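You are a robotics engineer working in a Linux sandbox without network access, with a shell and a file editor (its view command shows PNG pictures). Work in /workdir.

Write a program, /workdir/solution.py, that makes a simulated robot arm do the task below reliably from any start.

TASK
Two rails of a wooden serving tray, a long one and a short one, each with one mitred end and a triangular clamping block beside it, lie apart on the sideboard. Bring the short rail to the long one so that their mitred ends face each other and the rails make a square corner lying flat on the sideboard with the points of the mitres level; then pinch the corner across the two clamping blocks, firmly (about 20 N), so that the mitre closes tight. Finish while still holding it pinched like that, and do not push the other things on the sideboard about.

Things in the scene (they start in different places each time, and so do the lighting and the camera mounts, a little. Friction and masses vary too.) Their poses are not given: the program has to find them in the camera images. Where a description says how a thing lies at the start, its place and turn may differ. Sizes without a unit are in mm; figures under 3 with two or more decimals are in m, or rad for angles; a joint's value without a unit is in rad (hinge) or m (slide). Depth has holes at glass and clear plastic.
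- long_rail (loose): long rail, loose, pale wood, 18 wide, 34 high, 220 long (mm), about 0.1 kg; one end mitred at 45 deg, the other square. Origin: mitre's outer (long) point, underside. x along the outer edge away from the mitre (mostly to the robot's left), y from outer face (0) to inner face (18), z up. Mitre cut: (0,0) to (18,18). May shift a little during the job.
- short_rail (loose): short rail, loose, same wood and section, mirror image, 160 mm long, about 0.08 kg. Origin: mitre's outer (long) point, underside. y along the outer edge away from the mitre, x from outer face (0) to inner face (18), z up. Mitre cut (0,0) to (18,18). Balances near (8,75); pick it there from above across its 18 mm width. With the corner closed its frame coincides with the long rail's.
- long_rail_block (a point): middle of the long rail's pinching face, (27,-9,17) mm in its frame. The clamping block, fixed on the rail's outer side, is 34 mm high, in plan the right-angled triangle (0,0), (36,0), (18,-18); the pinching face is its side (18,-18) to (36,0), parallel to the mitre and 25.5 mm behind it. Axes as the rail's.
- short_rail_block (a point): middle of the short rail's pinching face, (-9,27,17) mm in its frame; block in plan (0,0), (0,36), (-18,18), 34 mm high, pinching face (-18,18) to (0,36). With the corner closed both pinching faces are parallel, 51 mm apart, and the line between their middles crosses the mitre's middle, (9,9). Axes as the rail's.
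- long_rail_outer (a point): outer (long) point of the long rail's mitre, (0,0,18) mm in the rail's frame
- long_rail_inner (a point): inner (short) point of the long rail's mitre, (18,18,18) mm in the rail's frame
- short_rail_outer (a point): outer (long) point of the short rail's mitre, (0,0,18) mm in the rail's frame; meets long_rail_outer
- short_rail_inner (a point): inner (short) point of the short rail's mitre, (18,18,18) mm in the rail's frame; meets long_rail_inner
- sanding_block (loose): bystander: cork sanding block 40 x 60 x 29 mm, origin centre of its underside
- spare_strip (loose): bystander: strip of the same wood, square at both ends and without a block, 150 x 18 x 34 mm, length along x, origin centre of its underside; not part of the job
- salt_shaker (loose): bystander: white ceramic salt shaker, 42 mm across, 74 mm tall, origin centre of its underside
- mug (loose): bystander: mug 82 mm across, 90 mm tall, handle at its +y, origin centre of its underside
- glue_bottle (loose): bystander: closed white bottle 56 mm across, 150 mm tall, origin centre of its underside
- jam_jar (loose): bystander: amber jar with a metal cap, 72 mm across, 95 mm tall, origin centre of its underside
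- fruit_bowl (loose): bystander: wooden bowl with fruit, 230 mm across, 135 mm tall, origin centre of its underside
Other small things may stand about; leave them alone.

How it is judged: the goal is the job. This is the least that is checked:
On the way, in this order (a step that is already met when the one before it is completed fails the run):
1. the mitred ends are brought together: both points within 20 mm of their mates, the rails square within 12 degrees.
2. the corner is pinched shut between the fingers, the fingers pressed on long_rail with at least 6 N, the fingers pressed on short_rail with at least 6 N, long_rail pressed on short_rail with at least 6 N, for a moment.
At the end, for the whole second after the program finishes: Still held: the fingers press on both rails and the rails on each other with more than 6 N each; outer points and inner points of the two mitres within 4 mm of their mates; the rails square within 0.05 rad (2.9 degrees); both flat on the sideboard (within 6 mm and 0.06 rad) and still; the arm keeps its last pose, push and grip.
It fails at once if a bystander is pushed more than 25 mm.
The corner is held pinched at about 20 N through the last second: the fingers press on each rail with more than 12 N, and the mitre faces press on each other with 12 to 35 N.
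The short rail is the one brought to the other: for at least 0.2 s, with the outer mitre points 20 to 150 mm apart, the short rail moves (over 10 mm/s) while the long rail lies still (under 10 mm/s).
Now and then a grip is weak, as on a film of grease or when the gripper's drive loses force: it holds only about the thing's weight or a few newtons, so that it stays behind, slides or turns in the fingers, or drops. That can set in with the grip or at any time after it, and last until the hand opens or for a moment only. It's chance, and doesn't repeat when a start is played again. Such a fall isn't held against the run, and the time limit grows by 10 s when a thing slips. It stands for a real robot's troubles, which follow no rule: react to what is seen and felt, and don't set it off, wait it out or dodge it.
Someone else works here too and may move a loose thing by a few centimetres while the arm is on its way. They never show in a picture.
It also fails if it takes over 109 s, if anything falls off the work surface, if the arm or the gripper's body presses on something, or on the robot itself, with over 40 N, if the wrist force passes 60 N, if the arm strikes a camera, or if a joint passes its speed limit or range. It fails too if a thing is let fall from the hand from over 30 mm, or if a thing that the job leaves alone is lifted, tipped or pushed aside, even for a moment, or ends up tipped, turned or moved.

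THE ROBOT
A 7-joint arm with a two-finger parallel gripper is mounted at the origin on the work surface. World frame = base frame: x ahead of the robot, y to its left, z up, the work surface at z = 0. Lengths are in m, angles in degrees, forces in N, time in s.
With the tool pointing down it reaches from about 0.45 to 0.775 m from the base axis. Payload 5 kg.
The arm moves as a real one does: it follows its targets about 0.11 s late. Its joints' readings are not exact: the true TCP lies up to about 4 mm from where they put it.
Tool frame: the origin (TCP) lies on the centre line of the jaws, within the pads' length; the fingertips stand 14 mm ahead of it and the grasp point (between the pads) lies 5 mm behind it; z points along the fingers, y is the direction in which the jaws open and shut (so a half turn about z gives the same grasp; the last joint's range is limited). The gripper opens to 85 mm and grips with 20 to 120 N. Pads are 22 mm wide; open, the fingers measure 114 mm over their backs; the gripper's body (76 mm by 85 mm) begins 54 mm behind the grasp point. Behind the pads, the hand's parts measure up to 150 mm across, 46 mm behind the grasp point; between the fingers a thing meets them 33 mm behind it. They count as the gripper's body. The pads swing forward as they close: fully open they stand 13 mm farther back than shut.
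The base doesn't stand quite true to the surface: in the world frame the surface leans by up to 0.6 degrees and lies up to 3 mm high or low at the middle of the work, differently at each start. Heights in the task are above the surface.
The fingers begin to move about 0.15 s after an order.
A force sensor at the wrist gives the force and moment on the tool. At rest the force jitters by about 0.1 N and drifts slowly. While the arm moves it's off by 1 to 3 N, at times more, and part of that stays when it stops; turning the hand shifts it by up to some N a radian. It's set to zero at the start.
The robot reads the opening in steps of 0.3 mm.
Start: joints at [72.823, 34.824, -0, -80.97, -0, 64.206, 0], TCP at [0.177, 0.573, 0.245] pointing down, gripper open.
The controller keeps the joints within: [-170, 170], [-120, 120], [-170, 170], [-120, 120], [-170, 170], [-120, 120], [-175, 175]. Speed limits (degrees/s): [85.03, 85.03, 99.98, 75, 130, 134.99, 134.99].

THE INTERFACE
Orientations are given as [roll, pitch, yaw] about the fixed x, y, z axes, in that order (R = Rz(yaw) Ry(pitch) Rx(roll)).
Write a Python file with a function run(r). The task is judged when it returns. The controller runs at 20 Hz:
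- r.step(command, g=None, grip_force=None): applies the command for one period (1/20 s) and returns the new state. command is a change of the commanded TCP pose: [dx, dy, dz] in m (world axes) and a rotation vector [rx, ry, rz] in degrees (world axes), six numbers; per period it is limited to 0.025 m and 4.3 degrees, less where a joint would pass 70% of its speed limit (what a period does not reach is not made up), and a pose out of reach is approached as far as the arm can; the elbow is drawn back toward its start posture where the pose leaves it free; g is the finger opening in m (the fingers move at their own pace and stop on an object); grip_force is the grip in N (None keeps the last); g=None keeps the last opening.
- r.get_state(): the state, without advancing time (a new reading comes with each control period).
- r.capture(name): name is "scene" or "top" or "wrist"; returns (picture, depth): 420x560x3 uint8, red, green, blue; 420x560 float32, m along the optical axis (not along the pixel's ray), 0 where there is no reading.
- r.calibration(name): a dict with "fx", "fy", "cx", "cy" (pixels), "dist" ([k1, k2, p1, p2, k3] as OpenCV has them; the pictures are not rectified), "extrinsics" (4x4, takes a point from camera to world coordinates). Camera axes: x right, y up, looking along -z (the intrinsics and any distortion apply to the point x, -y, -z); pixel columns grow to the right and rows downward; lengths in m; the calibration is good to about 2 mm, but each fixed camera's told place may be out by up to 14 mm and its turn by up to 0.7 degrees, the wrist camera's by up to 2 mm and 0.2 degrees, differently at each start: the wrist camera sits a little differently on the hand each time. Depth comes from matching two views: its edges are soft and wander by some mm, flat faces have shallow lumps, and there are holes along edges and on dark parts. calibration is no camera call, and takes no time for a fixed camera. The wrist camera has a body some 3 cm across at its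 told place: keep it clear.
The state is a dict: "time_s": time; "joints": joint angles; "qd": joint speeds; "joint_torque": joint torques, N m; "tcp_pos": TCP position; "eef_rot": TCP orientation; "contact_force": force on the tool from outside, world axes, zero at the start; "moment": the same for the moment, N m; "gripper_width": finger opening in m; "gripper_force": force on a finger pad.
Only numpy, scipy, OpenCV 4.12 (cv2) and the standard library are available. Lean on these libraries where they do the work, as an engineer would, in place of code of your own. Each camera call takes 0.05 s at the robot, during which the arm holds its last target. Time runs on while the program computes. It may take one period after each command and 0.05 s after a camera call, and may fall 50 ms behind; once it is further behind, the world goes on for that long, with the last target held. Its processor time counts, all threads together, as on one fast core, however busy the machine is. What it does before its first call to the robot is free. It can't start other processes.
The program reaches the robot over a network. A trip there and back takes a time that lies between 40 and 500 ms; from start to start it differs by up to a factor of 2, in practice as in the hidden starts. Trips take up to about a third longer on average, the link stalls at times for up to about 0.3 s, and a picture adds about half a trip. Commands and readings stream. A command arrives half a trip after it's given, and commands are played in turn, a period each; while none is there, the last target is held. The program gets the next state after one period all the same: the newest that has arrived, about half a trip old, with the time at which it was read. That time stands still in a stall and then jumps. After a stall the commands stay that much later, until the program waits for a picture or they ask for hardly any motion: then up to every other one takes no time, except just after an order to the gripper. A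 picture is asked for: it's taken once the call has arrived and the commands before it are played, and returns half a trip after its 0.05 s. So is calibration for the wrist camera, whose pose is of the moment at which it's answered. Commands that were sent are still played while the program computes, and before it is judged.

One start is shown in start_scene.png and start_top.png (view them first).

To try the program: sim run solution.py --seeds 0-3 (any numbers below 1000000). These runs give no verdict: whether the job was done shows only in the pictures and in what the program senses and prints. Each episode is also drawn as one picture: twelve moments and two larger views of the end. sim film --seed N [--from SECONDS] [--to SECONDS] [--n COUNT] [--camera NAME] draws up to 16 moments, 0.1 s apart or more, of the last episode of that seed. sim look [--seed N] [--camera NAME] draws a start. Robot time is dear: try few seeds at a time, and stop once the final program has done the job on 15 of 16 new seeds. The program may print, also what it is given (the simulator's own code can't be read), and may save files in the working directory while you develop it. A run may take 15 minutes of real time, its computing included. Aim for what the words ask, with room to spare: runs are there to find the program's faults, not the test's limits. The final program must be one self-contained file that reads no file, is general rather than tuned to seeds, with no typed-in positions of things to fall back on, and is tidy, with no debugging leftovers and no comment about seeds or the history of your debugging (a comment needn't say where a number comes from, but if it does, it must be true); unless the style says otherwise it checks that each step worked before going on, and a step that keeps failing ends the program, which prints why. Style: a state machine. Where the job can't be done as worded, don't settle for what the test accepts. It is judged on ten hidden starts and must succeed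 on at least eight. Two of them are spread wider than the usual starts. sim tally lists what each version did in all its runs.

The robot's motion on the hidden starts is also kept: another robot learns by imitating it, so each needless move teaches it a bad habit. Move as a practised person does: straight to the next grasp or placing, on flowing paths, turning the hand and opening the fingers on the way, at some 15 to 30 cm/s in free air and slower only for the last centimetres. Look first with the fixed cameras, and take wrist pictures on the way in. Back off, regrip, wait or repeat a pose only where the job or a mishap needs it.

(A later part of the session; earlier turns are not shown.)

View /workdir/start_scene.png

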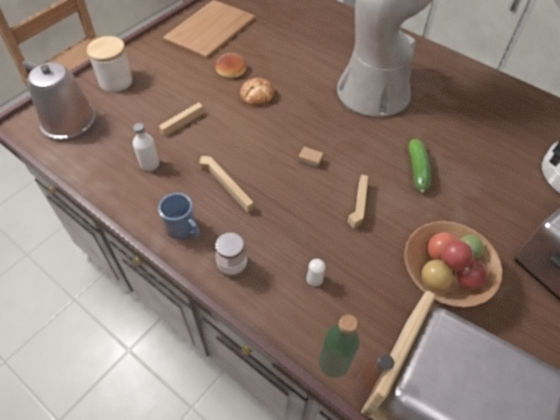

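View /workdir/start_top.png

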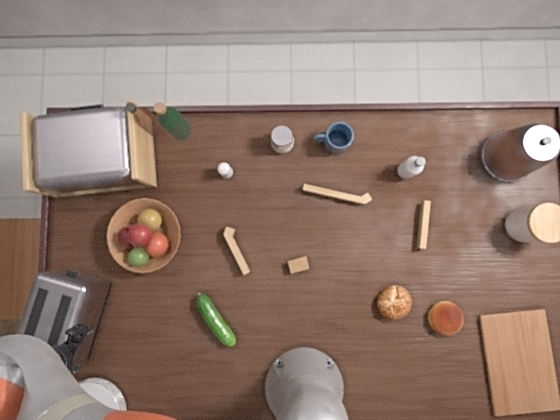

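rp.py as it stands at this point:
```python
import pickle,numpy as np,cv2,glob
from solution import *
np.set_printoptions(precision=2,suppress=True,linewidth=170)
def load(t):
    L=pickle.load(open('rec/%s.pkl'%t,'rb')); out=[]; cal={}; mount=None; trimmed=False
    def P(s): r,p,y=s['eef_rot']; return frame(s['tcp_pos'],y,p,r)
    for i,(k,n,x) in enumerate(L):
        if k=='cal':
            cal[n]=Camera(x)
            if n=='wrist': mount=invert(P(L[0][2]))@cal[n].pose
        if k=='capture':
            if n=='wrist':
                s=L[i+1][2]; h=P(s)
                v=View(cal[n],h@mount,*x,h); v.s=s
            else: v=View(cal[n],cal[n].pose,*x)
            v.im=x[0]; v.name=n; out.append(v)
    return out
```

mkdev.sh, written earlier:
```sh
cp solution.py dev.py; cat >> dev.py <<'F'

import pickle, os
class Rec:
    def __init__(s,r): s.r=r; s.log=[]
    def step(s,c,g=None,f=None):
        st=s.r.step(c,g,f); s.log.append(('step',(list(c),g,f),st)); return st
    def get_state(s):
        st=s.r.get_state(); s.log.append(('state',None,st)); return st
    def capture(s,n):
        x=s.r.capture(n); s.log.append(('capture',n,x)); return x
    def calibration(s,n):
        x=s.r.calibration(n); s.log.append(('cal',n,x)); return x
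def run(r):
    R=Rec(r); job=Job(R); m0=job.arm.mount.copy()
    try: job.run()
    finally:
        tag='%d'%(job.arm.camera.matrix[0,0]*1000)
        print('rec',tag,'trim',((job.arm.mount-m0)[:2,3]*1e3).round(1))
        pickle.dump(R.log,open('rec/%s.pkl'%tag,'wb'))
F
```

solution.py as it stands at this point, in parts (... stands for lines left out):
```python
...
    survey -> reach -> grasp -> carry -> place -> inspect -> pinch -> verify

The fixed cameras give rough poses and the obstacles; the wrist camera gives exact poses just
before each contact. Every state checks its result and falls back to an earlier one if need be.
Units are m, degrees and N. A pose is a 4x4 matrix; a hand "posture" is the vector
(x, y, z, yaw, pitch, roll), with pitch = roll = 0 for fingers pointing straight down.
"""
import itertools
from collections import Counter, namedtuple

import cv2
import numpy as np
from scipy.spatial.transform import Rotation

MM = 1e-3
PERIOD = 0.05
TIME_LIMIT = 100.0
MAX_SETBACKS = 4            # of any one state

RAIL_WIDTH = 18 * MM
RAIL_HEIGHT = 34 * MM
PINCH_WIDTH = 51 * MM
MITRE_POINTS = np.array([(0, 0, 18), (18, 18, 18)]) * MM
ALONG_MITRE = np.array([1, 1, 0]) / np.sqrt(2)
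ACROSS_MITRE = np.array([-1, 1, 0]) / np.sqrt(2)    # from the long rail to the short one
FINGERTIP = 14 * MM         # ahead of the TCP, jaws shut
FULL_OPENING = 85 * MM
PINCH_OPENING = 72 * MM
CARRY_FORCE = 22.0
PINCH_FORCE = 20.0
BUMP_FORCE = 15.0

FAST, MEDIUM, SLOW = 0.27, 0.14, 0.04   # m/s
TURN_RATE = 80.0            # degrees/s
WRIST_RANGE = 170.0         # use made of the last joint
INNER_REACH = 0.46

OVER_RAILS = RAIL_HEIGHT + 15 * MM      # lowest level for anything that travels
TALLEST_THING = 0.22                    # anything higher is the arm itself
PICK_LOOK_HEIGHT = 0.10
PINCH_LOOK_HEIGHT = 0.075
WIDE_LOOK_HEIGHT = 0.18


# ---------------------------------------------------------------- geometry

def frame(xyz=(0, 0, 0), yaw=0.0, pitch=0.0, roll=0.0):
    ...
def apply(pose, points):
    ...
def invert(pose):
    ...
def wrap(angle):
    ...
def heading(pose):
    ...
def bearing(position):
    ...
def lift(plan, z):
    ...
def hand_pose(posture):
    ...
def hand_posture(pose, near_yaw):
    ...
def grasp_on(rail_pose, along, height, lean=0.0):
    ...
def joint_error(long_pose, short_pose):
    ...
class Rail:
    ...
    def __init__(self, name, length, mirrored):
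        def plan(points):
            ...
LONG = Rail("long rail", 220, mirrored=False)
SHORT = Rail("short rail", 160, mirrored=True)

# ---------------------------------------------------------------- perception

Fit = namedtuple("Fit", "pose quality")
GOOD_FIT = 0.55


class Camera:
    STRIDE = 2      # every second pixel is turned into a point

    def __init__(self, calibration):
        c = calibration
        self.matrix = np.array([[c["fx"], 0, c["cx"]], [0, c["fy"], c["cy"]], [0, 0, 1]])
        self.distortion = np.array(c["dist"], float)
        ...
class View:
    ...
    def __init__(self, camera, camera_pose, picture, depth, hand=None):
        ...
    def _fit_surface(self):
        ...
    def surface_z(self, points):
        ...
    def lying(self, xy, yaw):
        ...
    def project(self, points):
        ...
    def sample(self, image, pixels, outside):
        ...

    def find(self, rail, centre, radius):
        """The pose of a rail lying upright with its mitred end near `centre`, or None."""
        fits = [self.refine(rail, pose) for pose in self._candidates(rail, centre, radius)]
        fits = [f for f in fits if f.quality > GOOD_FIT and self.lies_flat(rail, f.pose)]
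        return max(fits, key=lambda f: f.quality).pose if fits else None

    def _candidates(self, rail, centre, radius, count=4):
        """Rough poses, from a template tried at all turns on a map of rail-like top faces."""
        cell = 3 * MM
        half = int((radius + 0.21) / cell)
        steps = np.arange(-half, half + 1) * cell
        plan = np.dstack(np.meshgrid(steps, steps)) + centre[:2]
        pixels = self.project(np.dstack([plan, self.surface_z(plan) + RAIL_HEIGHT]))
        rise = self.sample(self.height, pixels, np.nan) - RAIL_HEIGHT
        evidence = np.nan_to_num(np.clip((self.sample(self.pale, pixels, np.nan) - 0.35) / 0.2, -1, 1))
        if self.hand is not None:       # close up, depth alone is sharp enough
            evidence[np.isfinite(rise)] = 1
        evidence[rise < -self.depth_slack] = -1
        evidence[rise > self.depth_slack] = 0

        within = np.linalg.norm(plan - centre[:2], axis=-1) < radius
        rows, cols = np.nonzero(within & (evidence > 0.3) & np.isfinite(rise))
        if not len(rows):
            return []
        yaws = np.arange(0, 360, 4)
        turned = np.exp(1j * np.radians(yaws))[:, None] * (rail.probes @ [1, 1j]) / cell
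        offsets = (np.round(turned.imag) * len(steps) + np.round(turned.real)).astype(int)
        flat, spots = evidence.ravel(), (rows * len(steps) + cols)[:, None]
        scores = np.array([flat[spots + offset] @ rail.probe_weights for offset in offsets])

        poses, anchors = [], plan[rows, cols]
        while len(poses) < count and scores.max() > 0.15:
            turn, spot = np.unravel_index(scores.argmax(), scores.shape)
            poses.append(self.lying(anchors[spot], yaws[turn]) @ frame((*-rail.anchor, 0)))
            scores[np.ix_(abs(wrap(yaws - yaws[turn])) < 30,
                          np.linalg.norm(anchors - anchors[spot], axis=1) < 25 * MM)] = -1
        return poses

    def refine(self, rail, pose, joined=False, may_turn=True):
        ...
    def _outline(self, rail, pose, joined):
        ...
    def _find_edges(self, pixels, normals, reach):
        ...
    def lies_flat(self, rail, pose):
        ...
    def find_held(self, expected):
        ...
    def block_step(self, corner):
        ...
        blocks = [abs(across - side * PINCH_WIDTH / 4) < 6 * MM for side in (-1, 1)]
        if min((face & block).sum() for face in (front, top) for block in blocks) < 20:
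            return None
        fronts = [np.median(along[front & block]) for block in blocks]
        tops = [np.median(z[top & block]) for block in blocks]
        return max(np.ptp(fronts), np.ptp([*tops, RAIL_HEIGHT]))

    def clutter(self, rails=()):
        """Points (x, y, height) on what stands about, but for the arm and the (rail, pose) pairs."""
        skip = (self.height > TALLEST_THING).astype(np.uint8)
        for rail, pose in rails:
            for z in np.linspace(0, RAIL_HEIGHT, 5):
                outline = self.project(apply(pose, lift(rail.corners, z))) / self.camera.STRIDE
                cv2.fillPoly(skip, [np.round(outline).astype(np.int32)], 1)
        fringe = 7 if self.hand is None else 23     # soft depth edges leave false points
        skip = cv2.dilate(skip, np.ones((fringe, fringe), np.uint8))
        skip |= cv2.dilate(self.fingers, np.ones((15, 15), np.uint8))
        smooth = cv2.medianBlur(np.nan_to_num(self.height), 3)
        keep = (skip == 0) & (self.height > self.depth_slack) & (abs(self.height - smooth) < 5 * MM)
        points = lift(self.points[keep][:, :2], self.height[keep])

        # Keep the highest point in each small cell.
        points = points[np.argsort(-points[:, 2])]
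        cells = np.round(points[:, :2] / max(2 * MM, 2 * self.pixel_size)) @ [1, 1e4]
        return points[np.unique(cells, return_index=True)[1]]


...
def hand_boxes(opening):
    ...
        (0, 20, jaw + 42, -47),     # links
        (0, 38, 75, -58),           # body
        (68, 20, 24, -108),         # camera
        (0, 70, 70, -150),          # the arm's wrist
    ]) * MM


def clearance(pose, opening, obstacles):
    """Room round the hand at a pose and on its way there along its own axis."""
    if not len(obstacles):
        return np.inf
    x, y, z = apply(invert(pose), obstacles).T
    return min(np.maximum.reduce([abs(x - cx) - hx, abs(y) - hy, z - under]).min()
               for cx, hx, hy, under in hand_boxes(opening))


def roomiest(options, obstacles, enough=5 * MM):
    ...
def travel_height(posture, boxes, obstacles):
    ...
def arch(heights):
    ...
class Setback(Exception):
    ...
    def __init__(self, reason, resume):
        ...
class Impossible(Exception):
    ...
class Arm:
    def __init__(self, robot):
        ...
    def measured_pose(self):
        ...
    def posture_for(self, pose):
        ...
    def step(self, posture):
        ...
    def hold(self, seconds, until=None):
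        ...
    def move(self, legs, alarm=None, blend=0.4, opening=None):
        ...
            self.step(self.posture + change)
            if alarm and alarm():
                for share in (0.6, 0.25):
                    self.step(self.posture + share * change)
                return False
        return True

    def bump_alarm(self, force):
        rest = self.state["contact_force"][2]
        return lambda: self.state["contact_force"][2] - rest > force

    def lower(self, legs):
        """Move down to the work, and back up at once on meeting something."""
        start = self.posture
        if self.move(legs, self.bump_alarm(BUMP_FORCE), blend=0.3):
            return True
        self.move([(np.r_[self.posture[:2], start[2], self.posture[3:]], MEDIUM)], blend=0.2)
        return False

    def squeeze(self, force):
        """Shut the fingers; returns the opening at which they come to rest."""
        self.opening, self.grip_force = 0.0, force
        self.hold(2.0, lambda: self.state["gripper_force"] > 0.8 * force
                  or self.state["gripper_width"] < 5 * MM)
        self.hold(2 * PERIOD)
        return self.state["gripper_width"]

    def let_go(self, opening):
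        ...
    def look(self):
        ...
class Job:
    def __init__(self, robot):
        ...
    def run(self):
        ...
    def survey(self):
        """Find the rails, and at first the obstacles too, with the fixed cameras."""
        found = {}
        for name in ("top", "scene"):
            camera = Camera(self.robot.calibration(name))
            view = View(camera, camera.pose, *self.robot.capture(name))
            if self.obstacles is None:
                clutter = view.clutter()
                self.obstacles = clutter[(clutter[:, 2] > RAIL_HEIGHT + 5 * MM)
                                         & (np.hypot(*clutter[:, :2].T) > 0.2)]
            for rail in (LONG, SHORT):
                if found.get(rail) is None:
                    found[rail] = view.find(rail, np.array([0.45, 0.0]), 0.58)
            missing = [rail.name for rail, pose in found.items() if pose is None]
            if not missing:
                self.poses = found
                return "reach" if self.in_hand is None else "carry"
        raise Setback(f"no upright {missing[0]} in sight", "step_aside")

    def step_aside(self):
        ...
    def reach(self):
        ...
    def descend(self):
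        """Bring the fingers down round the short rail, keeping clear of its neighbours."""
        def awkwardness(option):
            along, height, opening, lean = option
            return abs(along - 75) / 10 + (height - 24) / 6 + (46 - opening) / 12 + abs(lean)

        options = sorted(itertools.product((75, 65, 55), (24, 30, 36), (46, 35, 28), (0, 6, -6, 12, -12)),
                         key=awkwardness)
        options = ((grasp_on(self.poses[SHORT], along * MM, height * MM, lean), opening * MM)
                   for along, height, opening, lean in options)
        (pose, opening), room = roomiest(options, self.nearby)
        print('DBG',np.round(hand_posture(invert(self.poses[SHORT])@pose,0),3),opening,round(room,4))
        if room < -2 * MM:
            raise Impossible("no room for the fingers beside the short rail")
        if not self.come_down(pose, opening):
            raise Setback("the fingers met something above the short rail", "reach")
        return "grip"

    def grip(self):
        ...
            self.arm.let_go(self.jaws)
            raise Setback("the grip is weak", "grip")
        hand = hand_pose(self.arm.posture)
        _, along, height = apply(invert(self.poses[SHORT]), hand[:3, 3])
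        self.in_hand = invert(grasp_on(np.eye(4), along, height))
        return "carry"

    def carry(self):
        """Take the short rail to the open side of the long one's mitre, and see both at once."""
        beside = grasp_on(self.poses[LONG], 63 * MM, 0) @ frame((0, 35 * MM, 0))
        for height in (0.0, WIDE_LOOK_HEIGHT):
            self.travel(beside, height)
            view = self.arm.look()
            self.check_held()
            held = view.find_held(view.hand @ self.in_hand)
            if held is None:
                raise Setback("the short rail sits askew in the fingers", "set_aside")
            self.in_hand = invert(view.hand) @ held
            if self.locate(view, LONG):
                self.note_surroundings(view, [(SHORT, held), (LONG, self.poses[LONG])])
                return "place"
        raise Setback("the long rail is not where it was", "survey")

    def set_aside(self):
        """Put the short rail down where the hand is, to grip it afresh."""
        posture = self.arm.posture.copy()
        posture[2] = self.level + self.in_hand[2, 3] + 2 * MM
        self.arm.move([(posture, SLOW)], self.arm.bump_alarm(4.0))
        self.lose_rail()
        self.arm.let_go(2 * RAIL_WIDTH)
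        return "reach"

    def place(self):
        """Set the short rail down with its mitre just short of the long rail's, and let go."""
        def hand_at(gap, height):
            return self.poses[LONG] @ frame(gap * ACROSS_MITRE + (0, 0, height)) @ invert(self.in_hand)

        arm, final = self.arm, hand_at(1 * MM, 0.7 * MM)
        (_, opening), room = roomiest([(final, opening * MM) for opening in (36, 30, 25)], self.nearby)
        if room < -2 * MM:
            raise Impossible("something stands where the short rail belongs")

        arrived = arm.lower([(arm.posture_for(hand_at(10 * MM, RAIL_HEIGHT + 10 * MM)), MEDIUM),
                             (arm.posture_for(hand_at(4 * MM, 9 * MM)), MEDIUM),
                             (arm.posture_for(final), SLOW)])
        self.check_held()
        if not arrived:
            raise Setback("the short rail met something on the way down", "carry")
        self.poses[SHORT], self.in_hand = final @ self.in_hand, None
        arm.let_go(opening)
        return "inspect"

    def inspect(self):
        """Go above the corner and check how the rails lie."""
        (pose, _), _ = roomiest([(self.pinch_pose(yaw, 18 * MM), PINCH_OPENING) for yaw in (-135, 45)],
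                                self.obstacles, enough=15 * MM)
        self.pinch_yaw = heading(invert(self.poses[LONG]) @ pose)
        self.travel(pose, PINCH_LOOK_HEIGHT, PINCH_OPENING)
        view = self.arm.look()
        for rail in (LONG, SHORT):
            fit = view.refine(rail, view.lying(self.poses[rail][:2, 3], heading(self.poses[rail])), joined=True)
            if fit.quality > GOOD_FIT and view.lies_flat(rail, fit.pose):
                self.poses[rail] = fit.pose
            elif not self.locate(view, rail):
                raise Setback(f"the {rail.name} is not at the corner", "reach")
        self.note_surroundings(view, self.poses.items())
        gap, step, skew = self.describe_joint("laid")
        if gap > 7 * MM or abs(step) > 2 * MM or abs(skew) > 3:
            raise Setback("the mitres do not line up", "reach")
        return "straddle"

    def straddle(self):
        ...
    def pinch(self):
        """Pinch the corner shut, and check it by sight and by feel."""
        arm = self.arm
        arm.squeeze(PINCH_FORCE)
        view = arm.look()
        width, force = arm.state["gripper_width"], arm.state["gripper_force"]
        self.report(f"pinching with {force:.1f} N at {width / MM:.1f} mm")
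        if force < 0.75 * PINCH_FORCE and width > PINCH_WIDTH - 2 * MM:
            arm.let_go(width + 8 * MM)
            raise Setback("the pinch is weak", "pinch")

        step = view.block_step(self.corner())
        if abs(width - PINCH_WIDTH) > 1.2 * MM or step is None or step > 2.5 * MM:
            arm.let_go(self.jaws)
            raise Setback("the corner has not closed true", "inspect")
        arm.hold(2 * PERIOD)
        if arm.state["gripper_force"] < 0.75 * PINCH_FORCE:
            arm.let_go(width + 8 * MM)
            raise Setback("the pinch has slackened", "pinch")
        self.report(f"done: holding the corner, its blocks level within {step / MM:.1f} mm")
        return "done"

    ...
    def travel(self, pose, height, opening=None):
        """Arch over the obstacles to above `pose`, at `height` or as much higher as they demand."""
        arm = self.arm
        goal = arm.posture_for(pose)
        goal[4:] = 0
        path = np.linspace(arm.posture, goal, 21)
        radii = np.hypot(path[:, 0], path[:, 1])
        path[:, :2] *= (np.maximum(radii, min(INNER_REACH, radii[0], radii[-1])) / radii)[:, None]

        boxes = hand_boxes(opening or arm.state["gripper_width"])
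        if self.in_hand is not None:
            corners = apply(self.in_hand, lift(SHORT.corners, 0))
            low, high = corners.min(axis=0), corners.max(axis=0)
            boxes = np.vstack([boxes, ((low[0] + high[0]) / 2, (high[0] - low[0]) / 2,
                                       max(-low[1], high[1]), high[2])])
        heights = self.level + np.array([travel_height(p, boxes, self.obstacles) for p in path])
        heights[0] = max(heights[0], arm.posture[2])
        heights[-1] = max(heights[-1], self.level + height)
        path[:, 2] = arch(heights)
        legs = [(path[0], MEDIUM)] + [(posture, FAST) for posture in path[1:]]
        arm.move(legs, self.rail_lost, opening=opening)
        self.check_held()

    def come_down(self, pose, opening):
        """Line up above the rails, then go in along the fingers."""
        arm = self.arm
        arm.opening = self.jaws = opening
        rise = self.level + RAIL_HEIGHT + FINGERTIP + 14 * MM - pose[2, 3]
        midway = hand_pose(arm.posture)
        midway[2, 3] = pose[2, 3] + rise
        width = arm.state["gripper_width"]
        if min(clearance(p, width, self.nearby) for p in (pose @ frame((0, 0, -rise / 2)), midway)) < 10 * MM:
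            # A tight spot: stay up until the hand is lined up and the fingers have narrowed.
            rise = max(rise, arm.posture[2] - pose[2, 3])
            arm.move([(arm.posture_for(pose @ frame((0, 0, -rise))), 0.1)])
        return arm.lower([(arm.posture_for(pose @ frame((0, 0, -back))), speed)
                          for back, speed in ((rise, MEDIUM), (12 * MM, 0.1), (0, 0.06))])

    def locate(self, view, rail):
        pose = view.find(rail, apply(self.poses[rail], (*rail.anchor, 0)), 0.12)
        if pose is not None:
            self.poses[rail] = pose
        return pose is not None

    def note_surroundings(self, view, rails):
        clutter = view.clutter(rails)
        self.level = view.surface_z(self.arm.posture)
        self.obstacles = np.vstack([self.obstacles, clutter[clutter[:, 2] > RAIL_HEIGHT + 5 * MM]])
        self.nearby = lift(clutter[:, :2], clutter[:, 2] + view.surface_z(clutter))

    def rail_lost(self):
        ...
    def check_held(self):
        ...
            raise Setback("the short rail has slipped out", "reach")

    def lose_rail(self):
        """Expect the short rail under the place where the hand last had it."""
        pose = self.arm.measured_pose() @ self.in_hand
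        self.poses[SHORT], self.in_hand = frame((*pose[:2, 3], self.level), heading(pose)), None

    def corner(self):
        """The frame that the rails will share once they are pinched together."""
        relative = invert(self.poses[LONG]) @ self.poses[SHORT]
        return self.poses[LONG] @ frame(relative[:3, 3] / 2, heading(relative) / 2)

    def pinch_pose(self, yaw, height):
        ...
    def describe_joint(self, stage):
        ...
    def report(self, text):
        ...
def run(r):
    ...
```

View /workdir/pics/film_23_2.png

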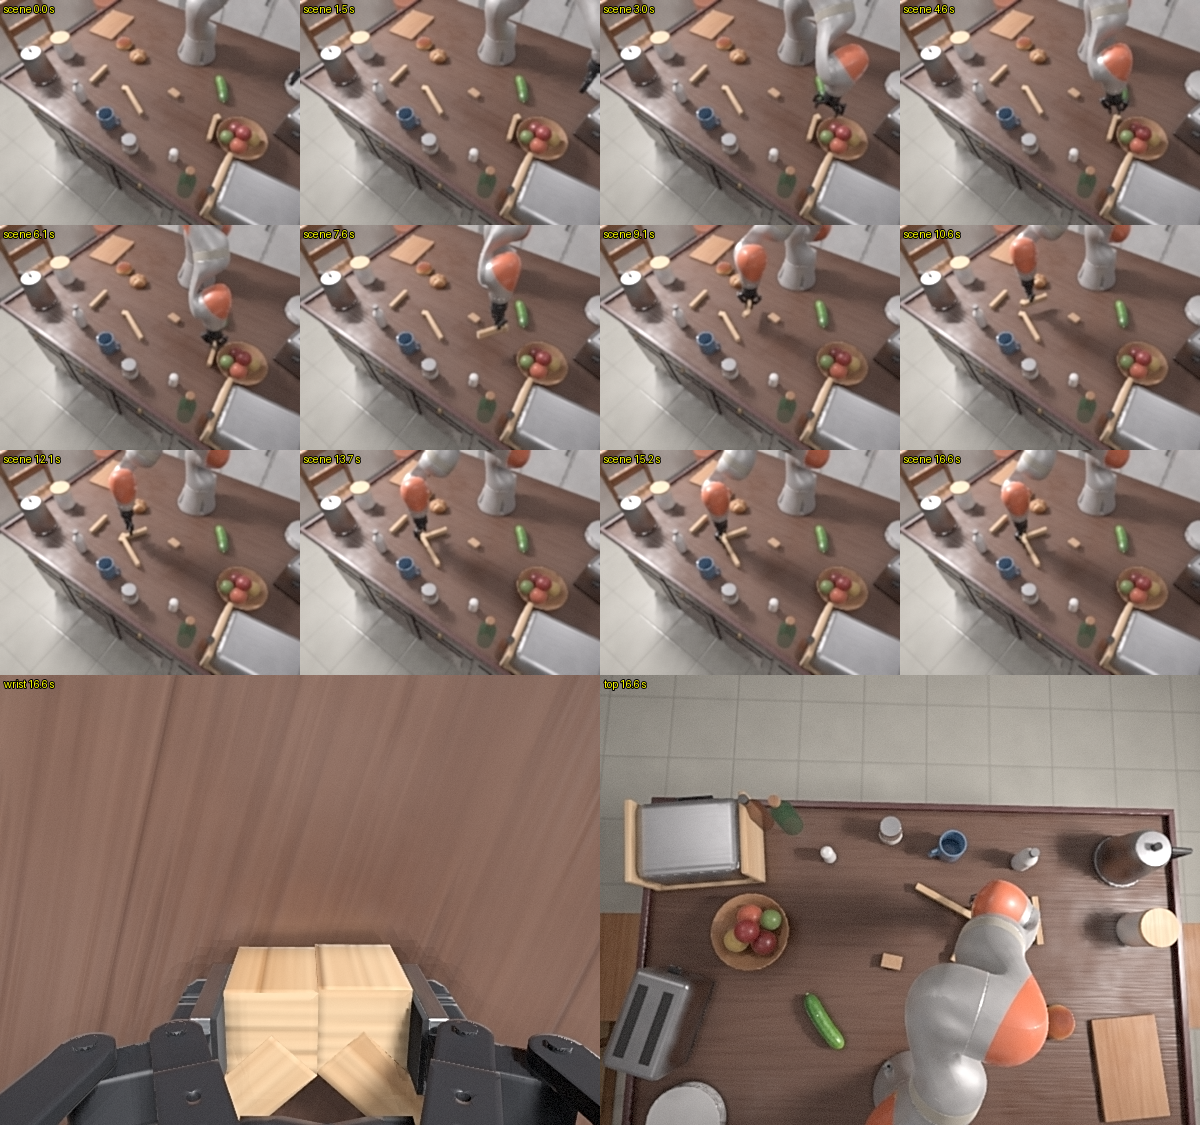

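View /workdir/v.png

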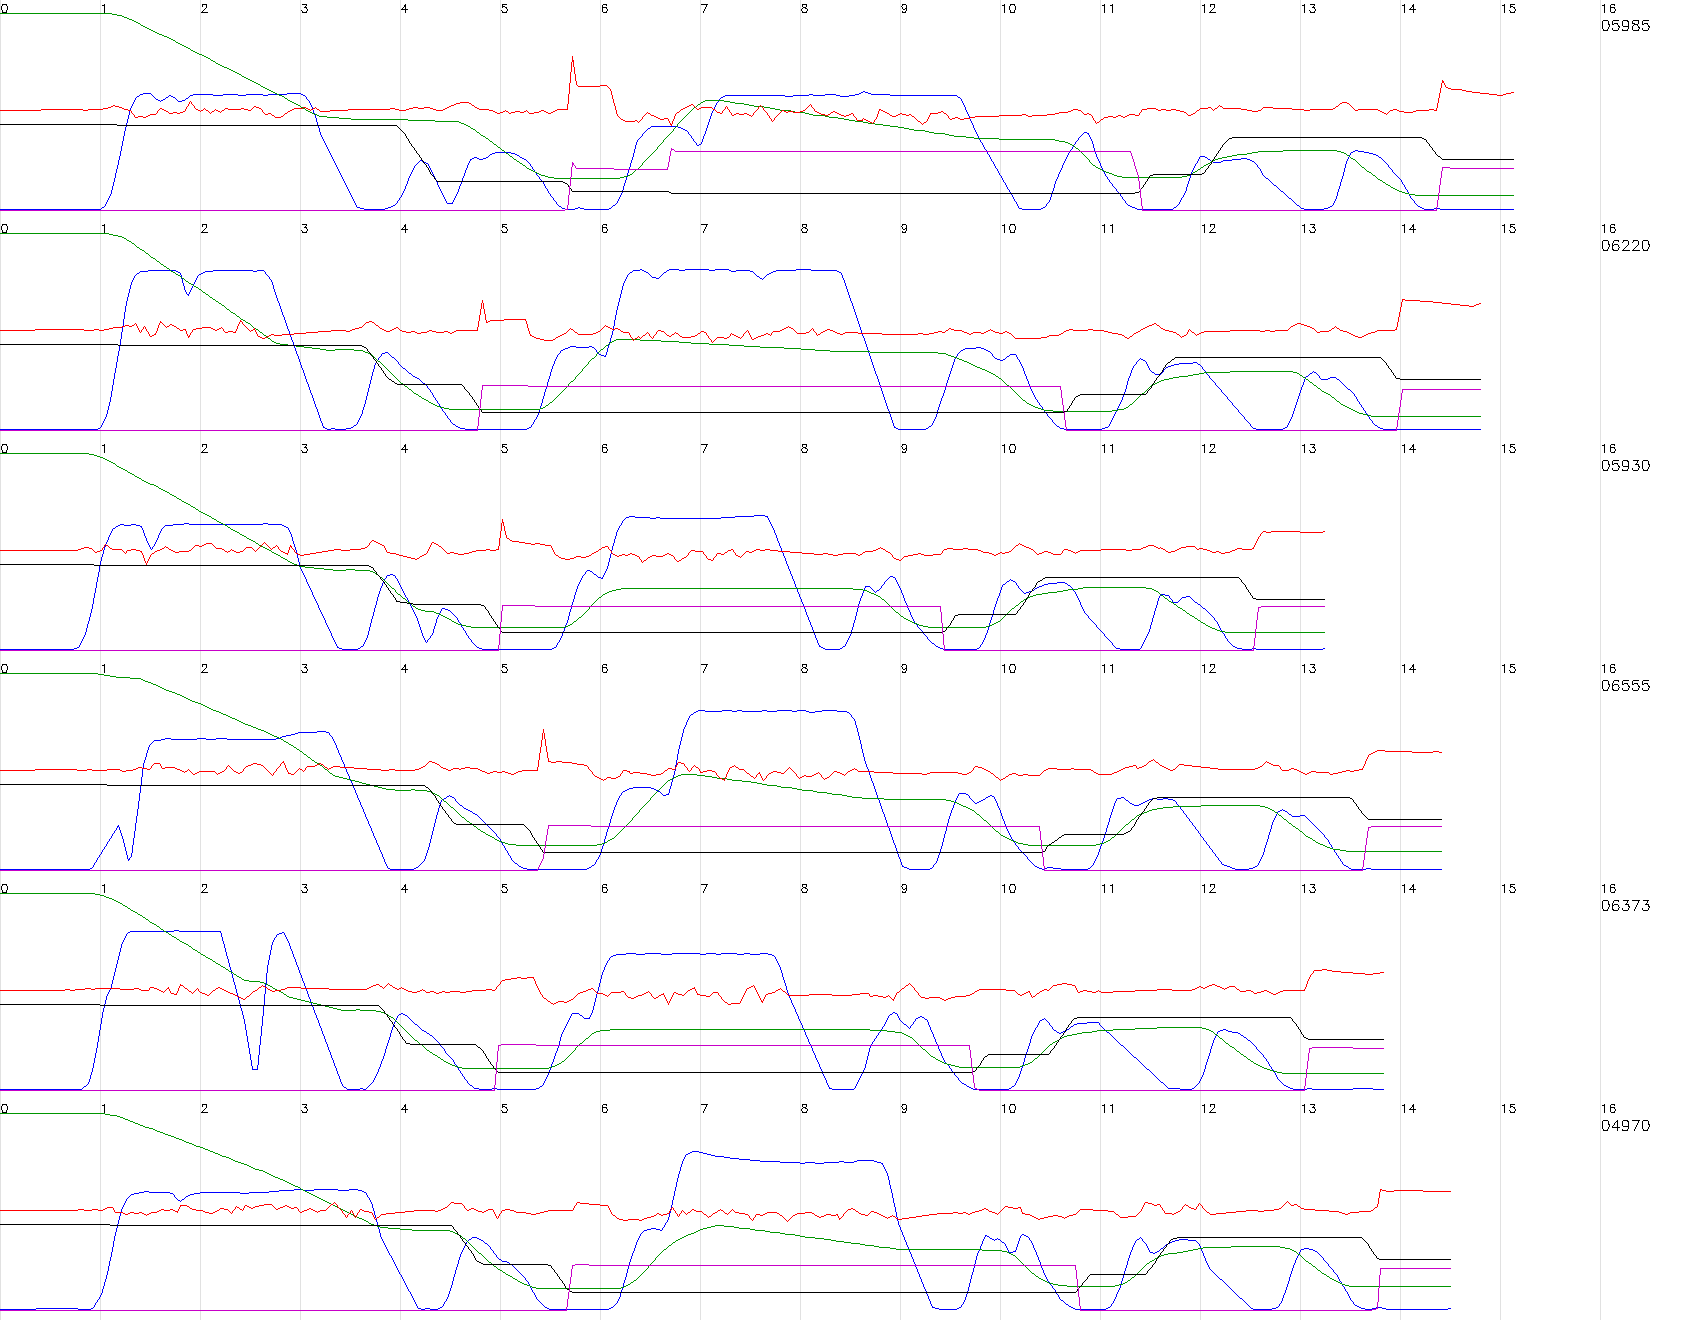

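```bash
cd /workdir; python3 - <<'E'
s=open('solution.py').read()
def rep(a,b):
    global s
    assert s.count(a)==1,(s.count(a),a); s=s.replace(a,b)
def cut(a,b,new=''):
    global s
    i=s.index(a); j=s.index(b,i); s=s[:i]+new+s[j:]
rep("import itertools\n","import copy\nimport itertools\n")
rep("    def _candidates(",'''    def find_propped(self, rail, centre, radius):
        """As `find`, for a rail that has fallen with one end on something."""
        sparse = np.s_[::self.camera.STRIDE, ::self.camera.STRIDE]
        points = self.points[(self.pale[sparse] > 0.35) & (self.fingers == 0) & (self.height > 25 * MM)
                             & (np.linalg.norm(self.points[..., :2] - centre[:2], axis=-1) < 2 * radius)]
        points = points[::len(points) // 1500 + 1]
        for _ in range(4):
            if len(points) < 60:
                break
            on_face, middle, normal = largest_face(points)
            points = points[~on_face]
            if normal[2] < np.cos(np.radians(MAX_TILT)):
                continue
            # Search a copy of the view in which that face is the top of a rail lying flat.
            support = frame(middle - RAIL_HEIGHT * normal, 0, *np.degrees(
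                [np.arctan2(normal[0], normal[2]), -np.arcsin(normal[1])]))
            levelled = copy.copy(self)
            levelled.plane, levelled.to_camera = np.zeros(3), self.to_camera @ support
            levelled.eye = apply(invert(support), self.eye)
            height = apply(invert(support), self.points)[..., 2]
            levelled.height = np.where(self.valid, height, np.nan).astype(np.float32)
            pose = levelled.find(rail, np.zeros(2), radius)
            if pose is not None:
                return support @ pose
        return None

    def _candidates(''')
rep("class Camera:",'''def largest_face(points):
    """The plane that holds most of the points: which they are, their middle, its upward normal."""
    def plane_of(sample):
        middle = sample.mean(axis=0)
        normal = np.linalg.eigh(np.cov(sample.T))[1][:, 0]
        return abs((points - middle) @ normal) < 0.8 * MM, middle, normal * np.sign(normal[2])

    _, patches = cKDTree(points).query(points[::len(points) // 40], k=25)
    face = max((plane_of(points[patch]) for patch in patches), key=lambda f: f[0].sum())
    for _ in range(3):
        face = plane_of(points[face[0]])
    return face


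class Camera:''')
rep("from scipy.spatial.transform","from scipy.spatial import cKDTree\nfrom scipy.spatial.transform")
rep("INNER_REACH = 0.46","INNER_REACH = 0.46\nMAX_TILT = 30.0             # of a rail that is still picked up or set down as it is")
rep('''        pose = view.find(rail, apply(self.poses[rail], (*rail.anchor, 0)), 0.12)
''','''        centre = apply(self.poses[rail], (*rail.anchor, 0))
        pose = view.find(rail, centre, 0.15)
        if pose is None and rail is SHORT:
            pose = view.find_propped(rail, centre, 0.15)
''')
# obstacles: only the arm is left out
rep("TALLEST_THING = 0.22                    # anything higher is the arm itself\n","")
rep('''    def clutter(self, rails=()):
        """Points (x, y, height) on what stands about, but for the arm and the (rail, pose) pairs."""
        skip = (self.height > TALLEST_THING).astype(np.uint8)
''','''    def arm_pixels(self, tcp):
        """Where a fixed camera sees the arm, raised with its hand at `tcp`."""
        plan, direction = self.points[..., :2], tcp[:2] / np.linalg.norm(tcp[:2])
        over_arm = (abs(plan @ (-direction[1], direction[0])) < 0.15) & (self.height > tcp[2] - 30 * MM)
        return over_arm | (np.linalg.norm(plan, axis=-1) < 0.2)

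    def clutter(self, rails=(), ignore=False):
        """Points (x, y, height) on what stands about, but for the (rail, pose) pairs and `ignore`."""
        skip = np.zeros_like(self.fingers) | ignore
''')
cut("                clutter = view.clutter()","            for rail in (LONG, SHORT):",'''                self.obstacles = tall(view.clutter(ignore=view.arm_pixels(self.home[:3, 3])))
''')
rep("clutter[clutter[:, 2] > RAIL_HEIGHT + 5 * MM]])","tall(clutter)])")
rep("def clearance(",'''def tall(points):
    return points[points[:, 2] > RAIL_HEIGHT + 5 * MM]


def clearance(''')
cut("        self.hold(2.0, lambda","        return self.state[\"gripper_width\"]\n",'''        self.hold(2.0, lambda: self.state["gripper_force"] > 2 or self.state["gripper_width"] < 5 * MM)
        self.hold(0.4, lambda: self.state["gripper_force"] > 0.8 * force)
        self.hold(PERIOD)
''')
rep("        rise = self.level + RAIL_HEIGHT + FINGERTIP + 14 * MM - pose[2, 3]\n","        rise = 42 * MM\n")
rep('''        goal[4:] = 0
        path = np.linspace(arm.posture, goal, 21)
''','''        path = np.linspace(arm.posture, goal, 21)
        path[:, 4:] = 0
''')
rep("        heights[0] = max(heights[0], arm.posture[2])\n","""        # Levelling a pitched hand swings one end of its rail down, so it rises to make up for that.
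        heights[0] = max(heights[0], arm.posture[2] + 0.12 * np.radians(abs(arm.posture[4])))
""")
cut("    def carry(self):","    def place(self):",'''    def carry(self):
        """Take the short rail to the open side of the long one's mitre, and see both at once."""
        for height in (0.0, WIDE_LOOK_HEIGHT):
            self.travel(self.beside_mitre(), height)
            view = self.arm.look()
            self.check_held()
            if self.locate(view, LONG):
                break
        else:
            raise Setback("the long rail is not where it was", "survey")
        held = view.find_held(view.hand @ self.in_hand)
        if held is None or held[2, 2] < np.cos(np.radians(MAX_TILT)):
            raise Setback("the short rail has turned in the fingers", "set_aside")
        self.in_hand = invert(view.hand) @ held
        self.note_surroundings(view, [(SHORT, held), (LONG, self.poses[LONG])])
        return "place"

    def set_aside(self):
        """Put the short rail down near the long one, to grip it afresh."""
        arm = self.arm
        down = arm.posture_for(self.beside_mitre())
        down[2] += self.in_hand[2, 3] + 2 * MM
        above = np.r_[down[:2], arm.posture[2], down[3:]]
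        bump = arm.bump_alarm()
        arm.move([(above, MEDIUM), (down, SLOW)], lambda: bump() or self.rail_lost())
        self.lose_rail()
        arm.let_go(2 * RAIL_WIDTH)
        return "reach"

''')
rep("    def corner(self):",'''    def beside_mitre(self):
        """Hand pose, at the sideboard's level, that holds the short rail just clear of the long one."""
        return grasp_on(frame((-35 * MM, 0, 0)), 63 * MM, 0, on=self.poses[LONG])

    def corner(self):'''.replace("grasp_on(frame((-35 * MM, 0, 0)), 63 * MM, 0, on=self.poses[LONG])","grasp_on(self.poses[LONG] @ frame((-35 * MM, 0, 0)), 63 * MM, 0)"))
rep("def bump_alarm(self, force):","def bump_alarm(self):"); rep("- rest > force","- rest > BUMP_FORCE"); rep("self.bump_alarm(BUMP_FORCE)","self.bump_alarm()")
rep("enough=15 * MM","enough=20 * MM")
rep("step is None or step > 2.5 * MM","(step is not None and step > 2.5 * MM)")
rep('''        self.report(f"done: holding the corner, its blocks level within {step / MM:.1f} mm")''','''        seen = "not in view" if step is None else f"level within {step / MM:.1f} mm"
        self.report(f"done: holding the corner, its blocks {seen}")''')
rep("""        print('DBG',np.round(hand_posture(invert(self.poses[SHORT])@pose,0),3),opening,round(room,4))\n""","")
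open('solution.py','w').write(s)
E
cat > t7.py <<'E'
from rp import *
for t in ('05985','06220','04970'):
    V=load(t); v=V[0]; home=np.array([.177,.573,.245]); o=tall(v.clutter(ignore=v.arm_pixels(home)))
    print(len(o),o[:,2].max(),[round(travel_height(np.r_[home[:2]*(1-a)+a*np.array([.45,.25]),0,72,0,0],hand_boxes(.085),o),3) for a in np.linspace(0,1,8)])
    v=V[1]; p=v.find(SHORT,v.hand[:3,3],.15); q=v.find_propped(SHORT,p[:3,3],.15); print(None if q is None else (invert(p)@q)[:3,3]*1e3)
E
python3 t7.py
cat > mkinj.sh <<'E'
sh mkdev.sh; cp dev.py inj.py; cat >> inj.py <<'F'
_carry=Job.carry; _step=Rec.step
def carry(self):
    R=self.robot
    if not hasattr(R,'t0'):
        R.t0=len(R.log)+int(np.random.default_rng().integers(14,52)); print('inject after ticks',R.t0-len(R.log))
    return _carry(self)
def step(s,c,g=None,f=None):
    if hasattr(s,'t0') and 0<=len(s.log)-s.t0<5: g=0.0195
    return _step(s,c,g,f)
Job.carry=carry; Rec.step=step
F
E
sh mkinj.sh; sim run inj.py --seeds 10-15
```

```text
3622 0.22837194800376892 [np.float64(0.091), np.float64(0.077), np.float64(0.063), np.float64(0.063), np.float64(0.063), np.float64(0.063), np.float64(0.063), np.float64(0.063)]
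[ 0.78  0.1  -0.4 ]
3614 0.2295444756746292 [np.float64(0.096), np.float64(0.085), np.float64(0.063), np.float64(0.063), np.float64(0.063), np.float64(0.063), np.float64(0.063), np.float64(0.063)]
[ 0.43  0.14 -0.52]
3579 0.23577265441417694 [np.float64(0.063), np.float64(0.063), np.float64(0.063), np.float64(0.088), np.float64(0.092), np.float64(0.063), np.float64(0.063), np.float64(0.063)]
[ 0.31  0.05 -0.32]
seed 10: ran (19.31 s, 0.25 s of it while the program computed)
  peaks (forces smoothed over 0.04 s; joint_speed as a share of its limit): {'wrist_N': 6.76, 'joint_speed': 0.5}
  printed:
      3.7 s  short rail seen 4 mm from where expected
    inject after ticks 39
      8.7 s  place: the short rail has slipped out
      9.9 s  short rail seen 50 mm from where expected
     15.9 s  laid: gap 1.4 mm, step 0.3 mm, 0.1 degrees off square
     17.8 s  pinching with 21.7 N at 50.5 mm
     17.9 s  done: holding the corner, its blocks level within 0.8 mm
    rec 06261
seed 11: ran (15.15 s, 0.12 s of it while the program computed)
  peaks (forces smoothed over 0.04 s; joint_speed as a share of its limit): {'wrist_N': 6.8, 'joint_speed': 0.58}
  printed:
      2.4 s  short rail seen 19 mm from where expected
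    inject after ticks 38
     11.6 s  laid: gap 1.6 mm, step 0.0 mm, -0.1 degrees off square
     13.6 s  pinching with 21.2 N at 50.5 mm
     13.7 s  done: holding the corner, its blocks level within 0.6 mm
    rec 06955
seed 12: ran (24.09 s, 0.19 s of it while the program computed)
  peaks (forces smoothed over 0.04 s; joint_speed as a share of its limit): {'wrist_N': 5.66, 'joint_speed': 0.56}
  printed:
      3.8 s  short rail seen 14 mm from where expected
    inject after ticks 38
     12.2 s  carry: the short rail has slipped out
     13.4 s  short rail seen 58 mm from where expected
     20.4 s  laid: gap 1.1 mm, step 0.5 mm, 0.2 degrees off square
     22.4 s  pinching with 21.6 N at 50.5 mm
     22.6 s  done: holding the corner, its blocks level within 0.5 mm
    rec 06392
seed 13: ran (15.2 s, 0.22 s of it while the program computed)
  peaks (forces smoothed over 0.04 s; joint_speed as a share of its limit): {'wrist_N': 6.87, 'joint_speed': 0.56}; upsets: ['long_rail was moved 32 mm at 7.6 s']
  printed:
      2.7 s  short rail seen 17 mm from where expected
    inject after ticks 28
     11.6 s  laid: gap 1.4 mm, step -0.7 mm, -0.0 degrees off square
     13.5 s  pinching with 20.6 N at 50.5 mm
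     13.5 s  done: holding the corner, its blocks level within 1.3 mm
    rec 05752
seed 14: ran (21.62 s, 0.28 s of it while the program computed)
  peaks (forces smoothed over 0.04 s; joint_speed as a share of its limit): {'wrist_N': 6.62, 'joint_speed': 0.54}
  printed:
      4.4 s  short rail seen 16 mm from where expected
    inject after ticks 26
      8.3 s  carry: the short rail has slipped out
      9.6 s  short rail seen 57 mm from where expected
     17.7 s  laid: gap 1.1 mm, step 0.1 mm, 0.4 degrees off square
     20.0 s  pinching with 20.9 N at 50.5 mm
     20.0 s  done: holding the corner, its blocks level within 0.8 mm
    rec 07053
seed 15: ran (16.82 s, 0.23 s of it while the program computed)
  peaks (forces smoothed over 0.04 s; joint_speed as a share of its limit): {'wrist_N': 6.57, 'joint_speed': 0.59}
  printed:
      3.4 s  short rail seen 12 mm from where expected
    inject after ticks 35
     13.2 s  laid: gap 1.6 mm, step 0.4 mm, 0.2 degrees off square
     15.2 s  pinching with 20.7 N at 50.5 mm
     15.3 s  done: holding the corner, its blocks level within 0.5 mm
    rec 06534
seed 10 drawn, picture: /workdir/pics/film_29_10.png
seed 11 drawn, picture: /workdir/pics/film_29_11.png
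seed 12 drawn, picture: /workdir/pics/film_29_12.png
seed 13 drawn, picture: /workdir/pics/film_29_13.png
seed 14 drawn, picture: /workdir/pics/film_29_14.png
seed 15 drawn, picture: /workdir/pics/film_29_15.png
6 run
```

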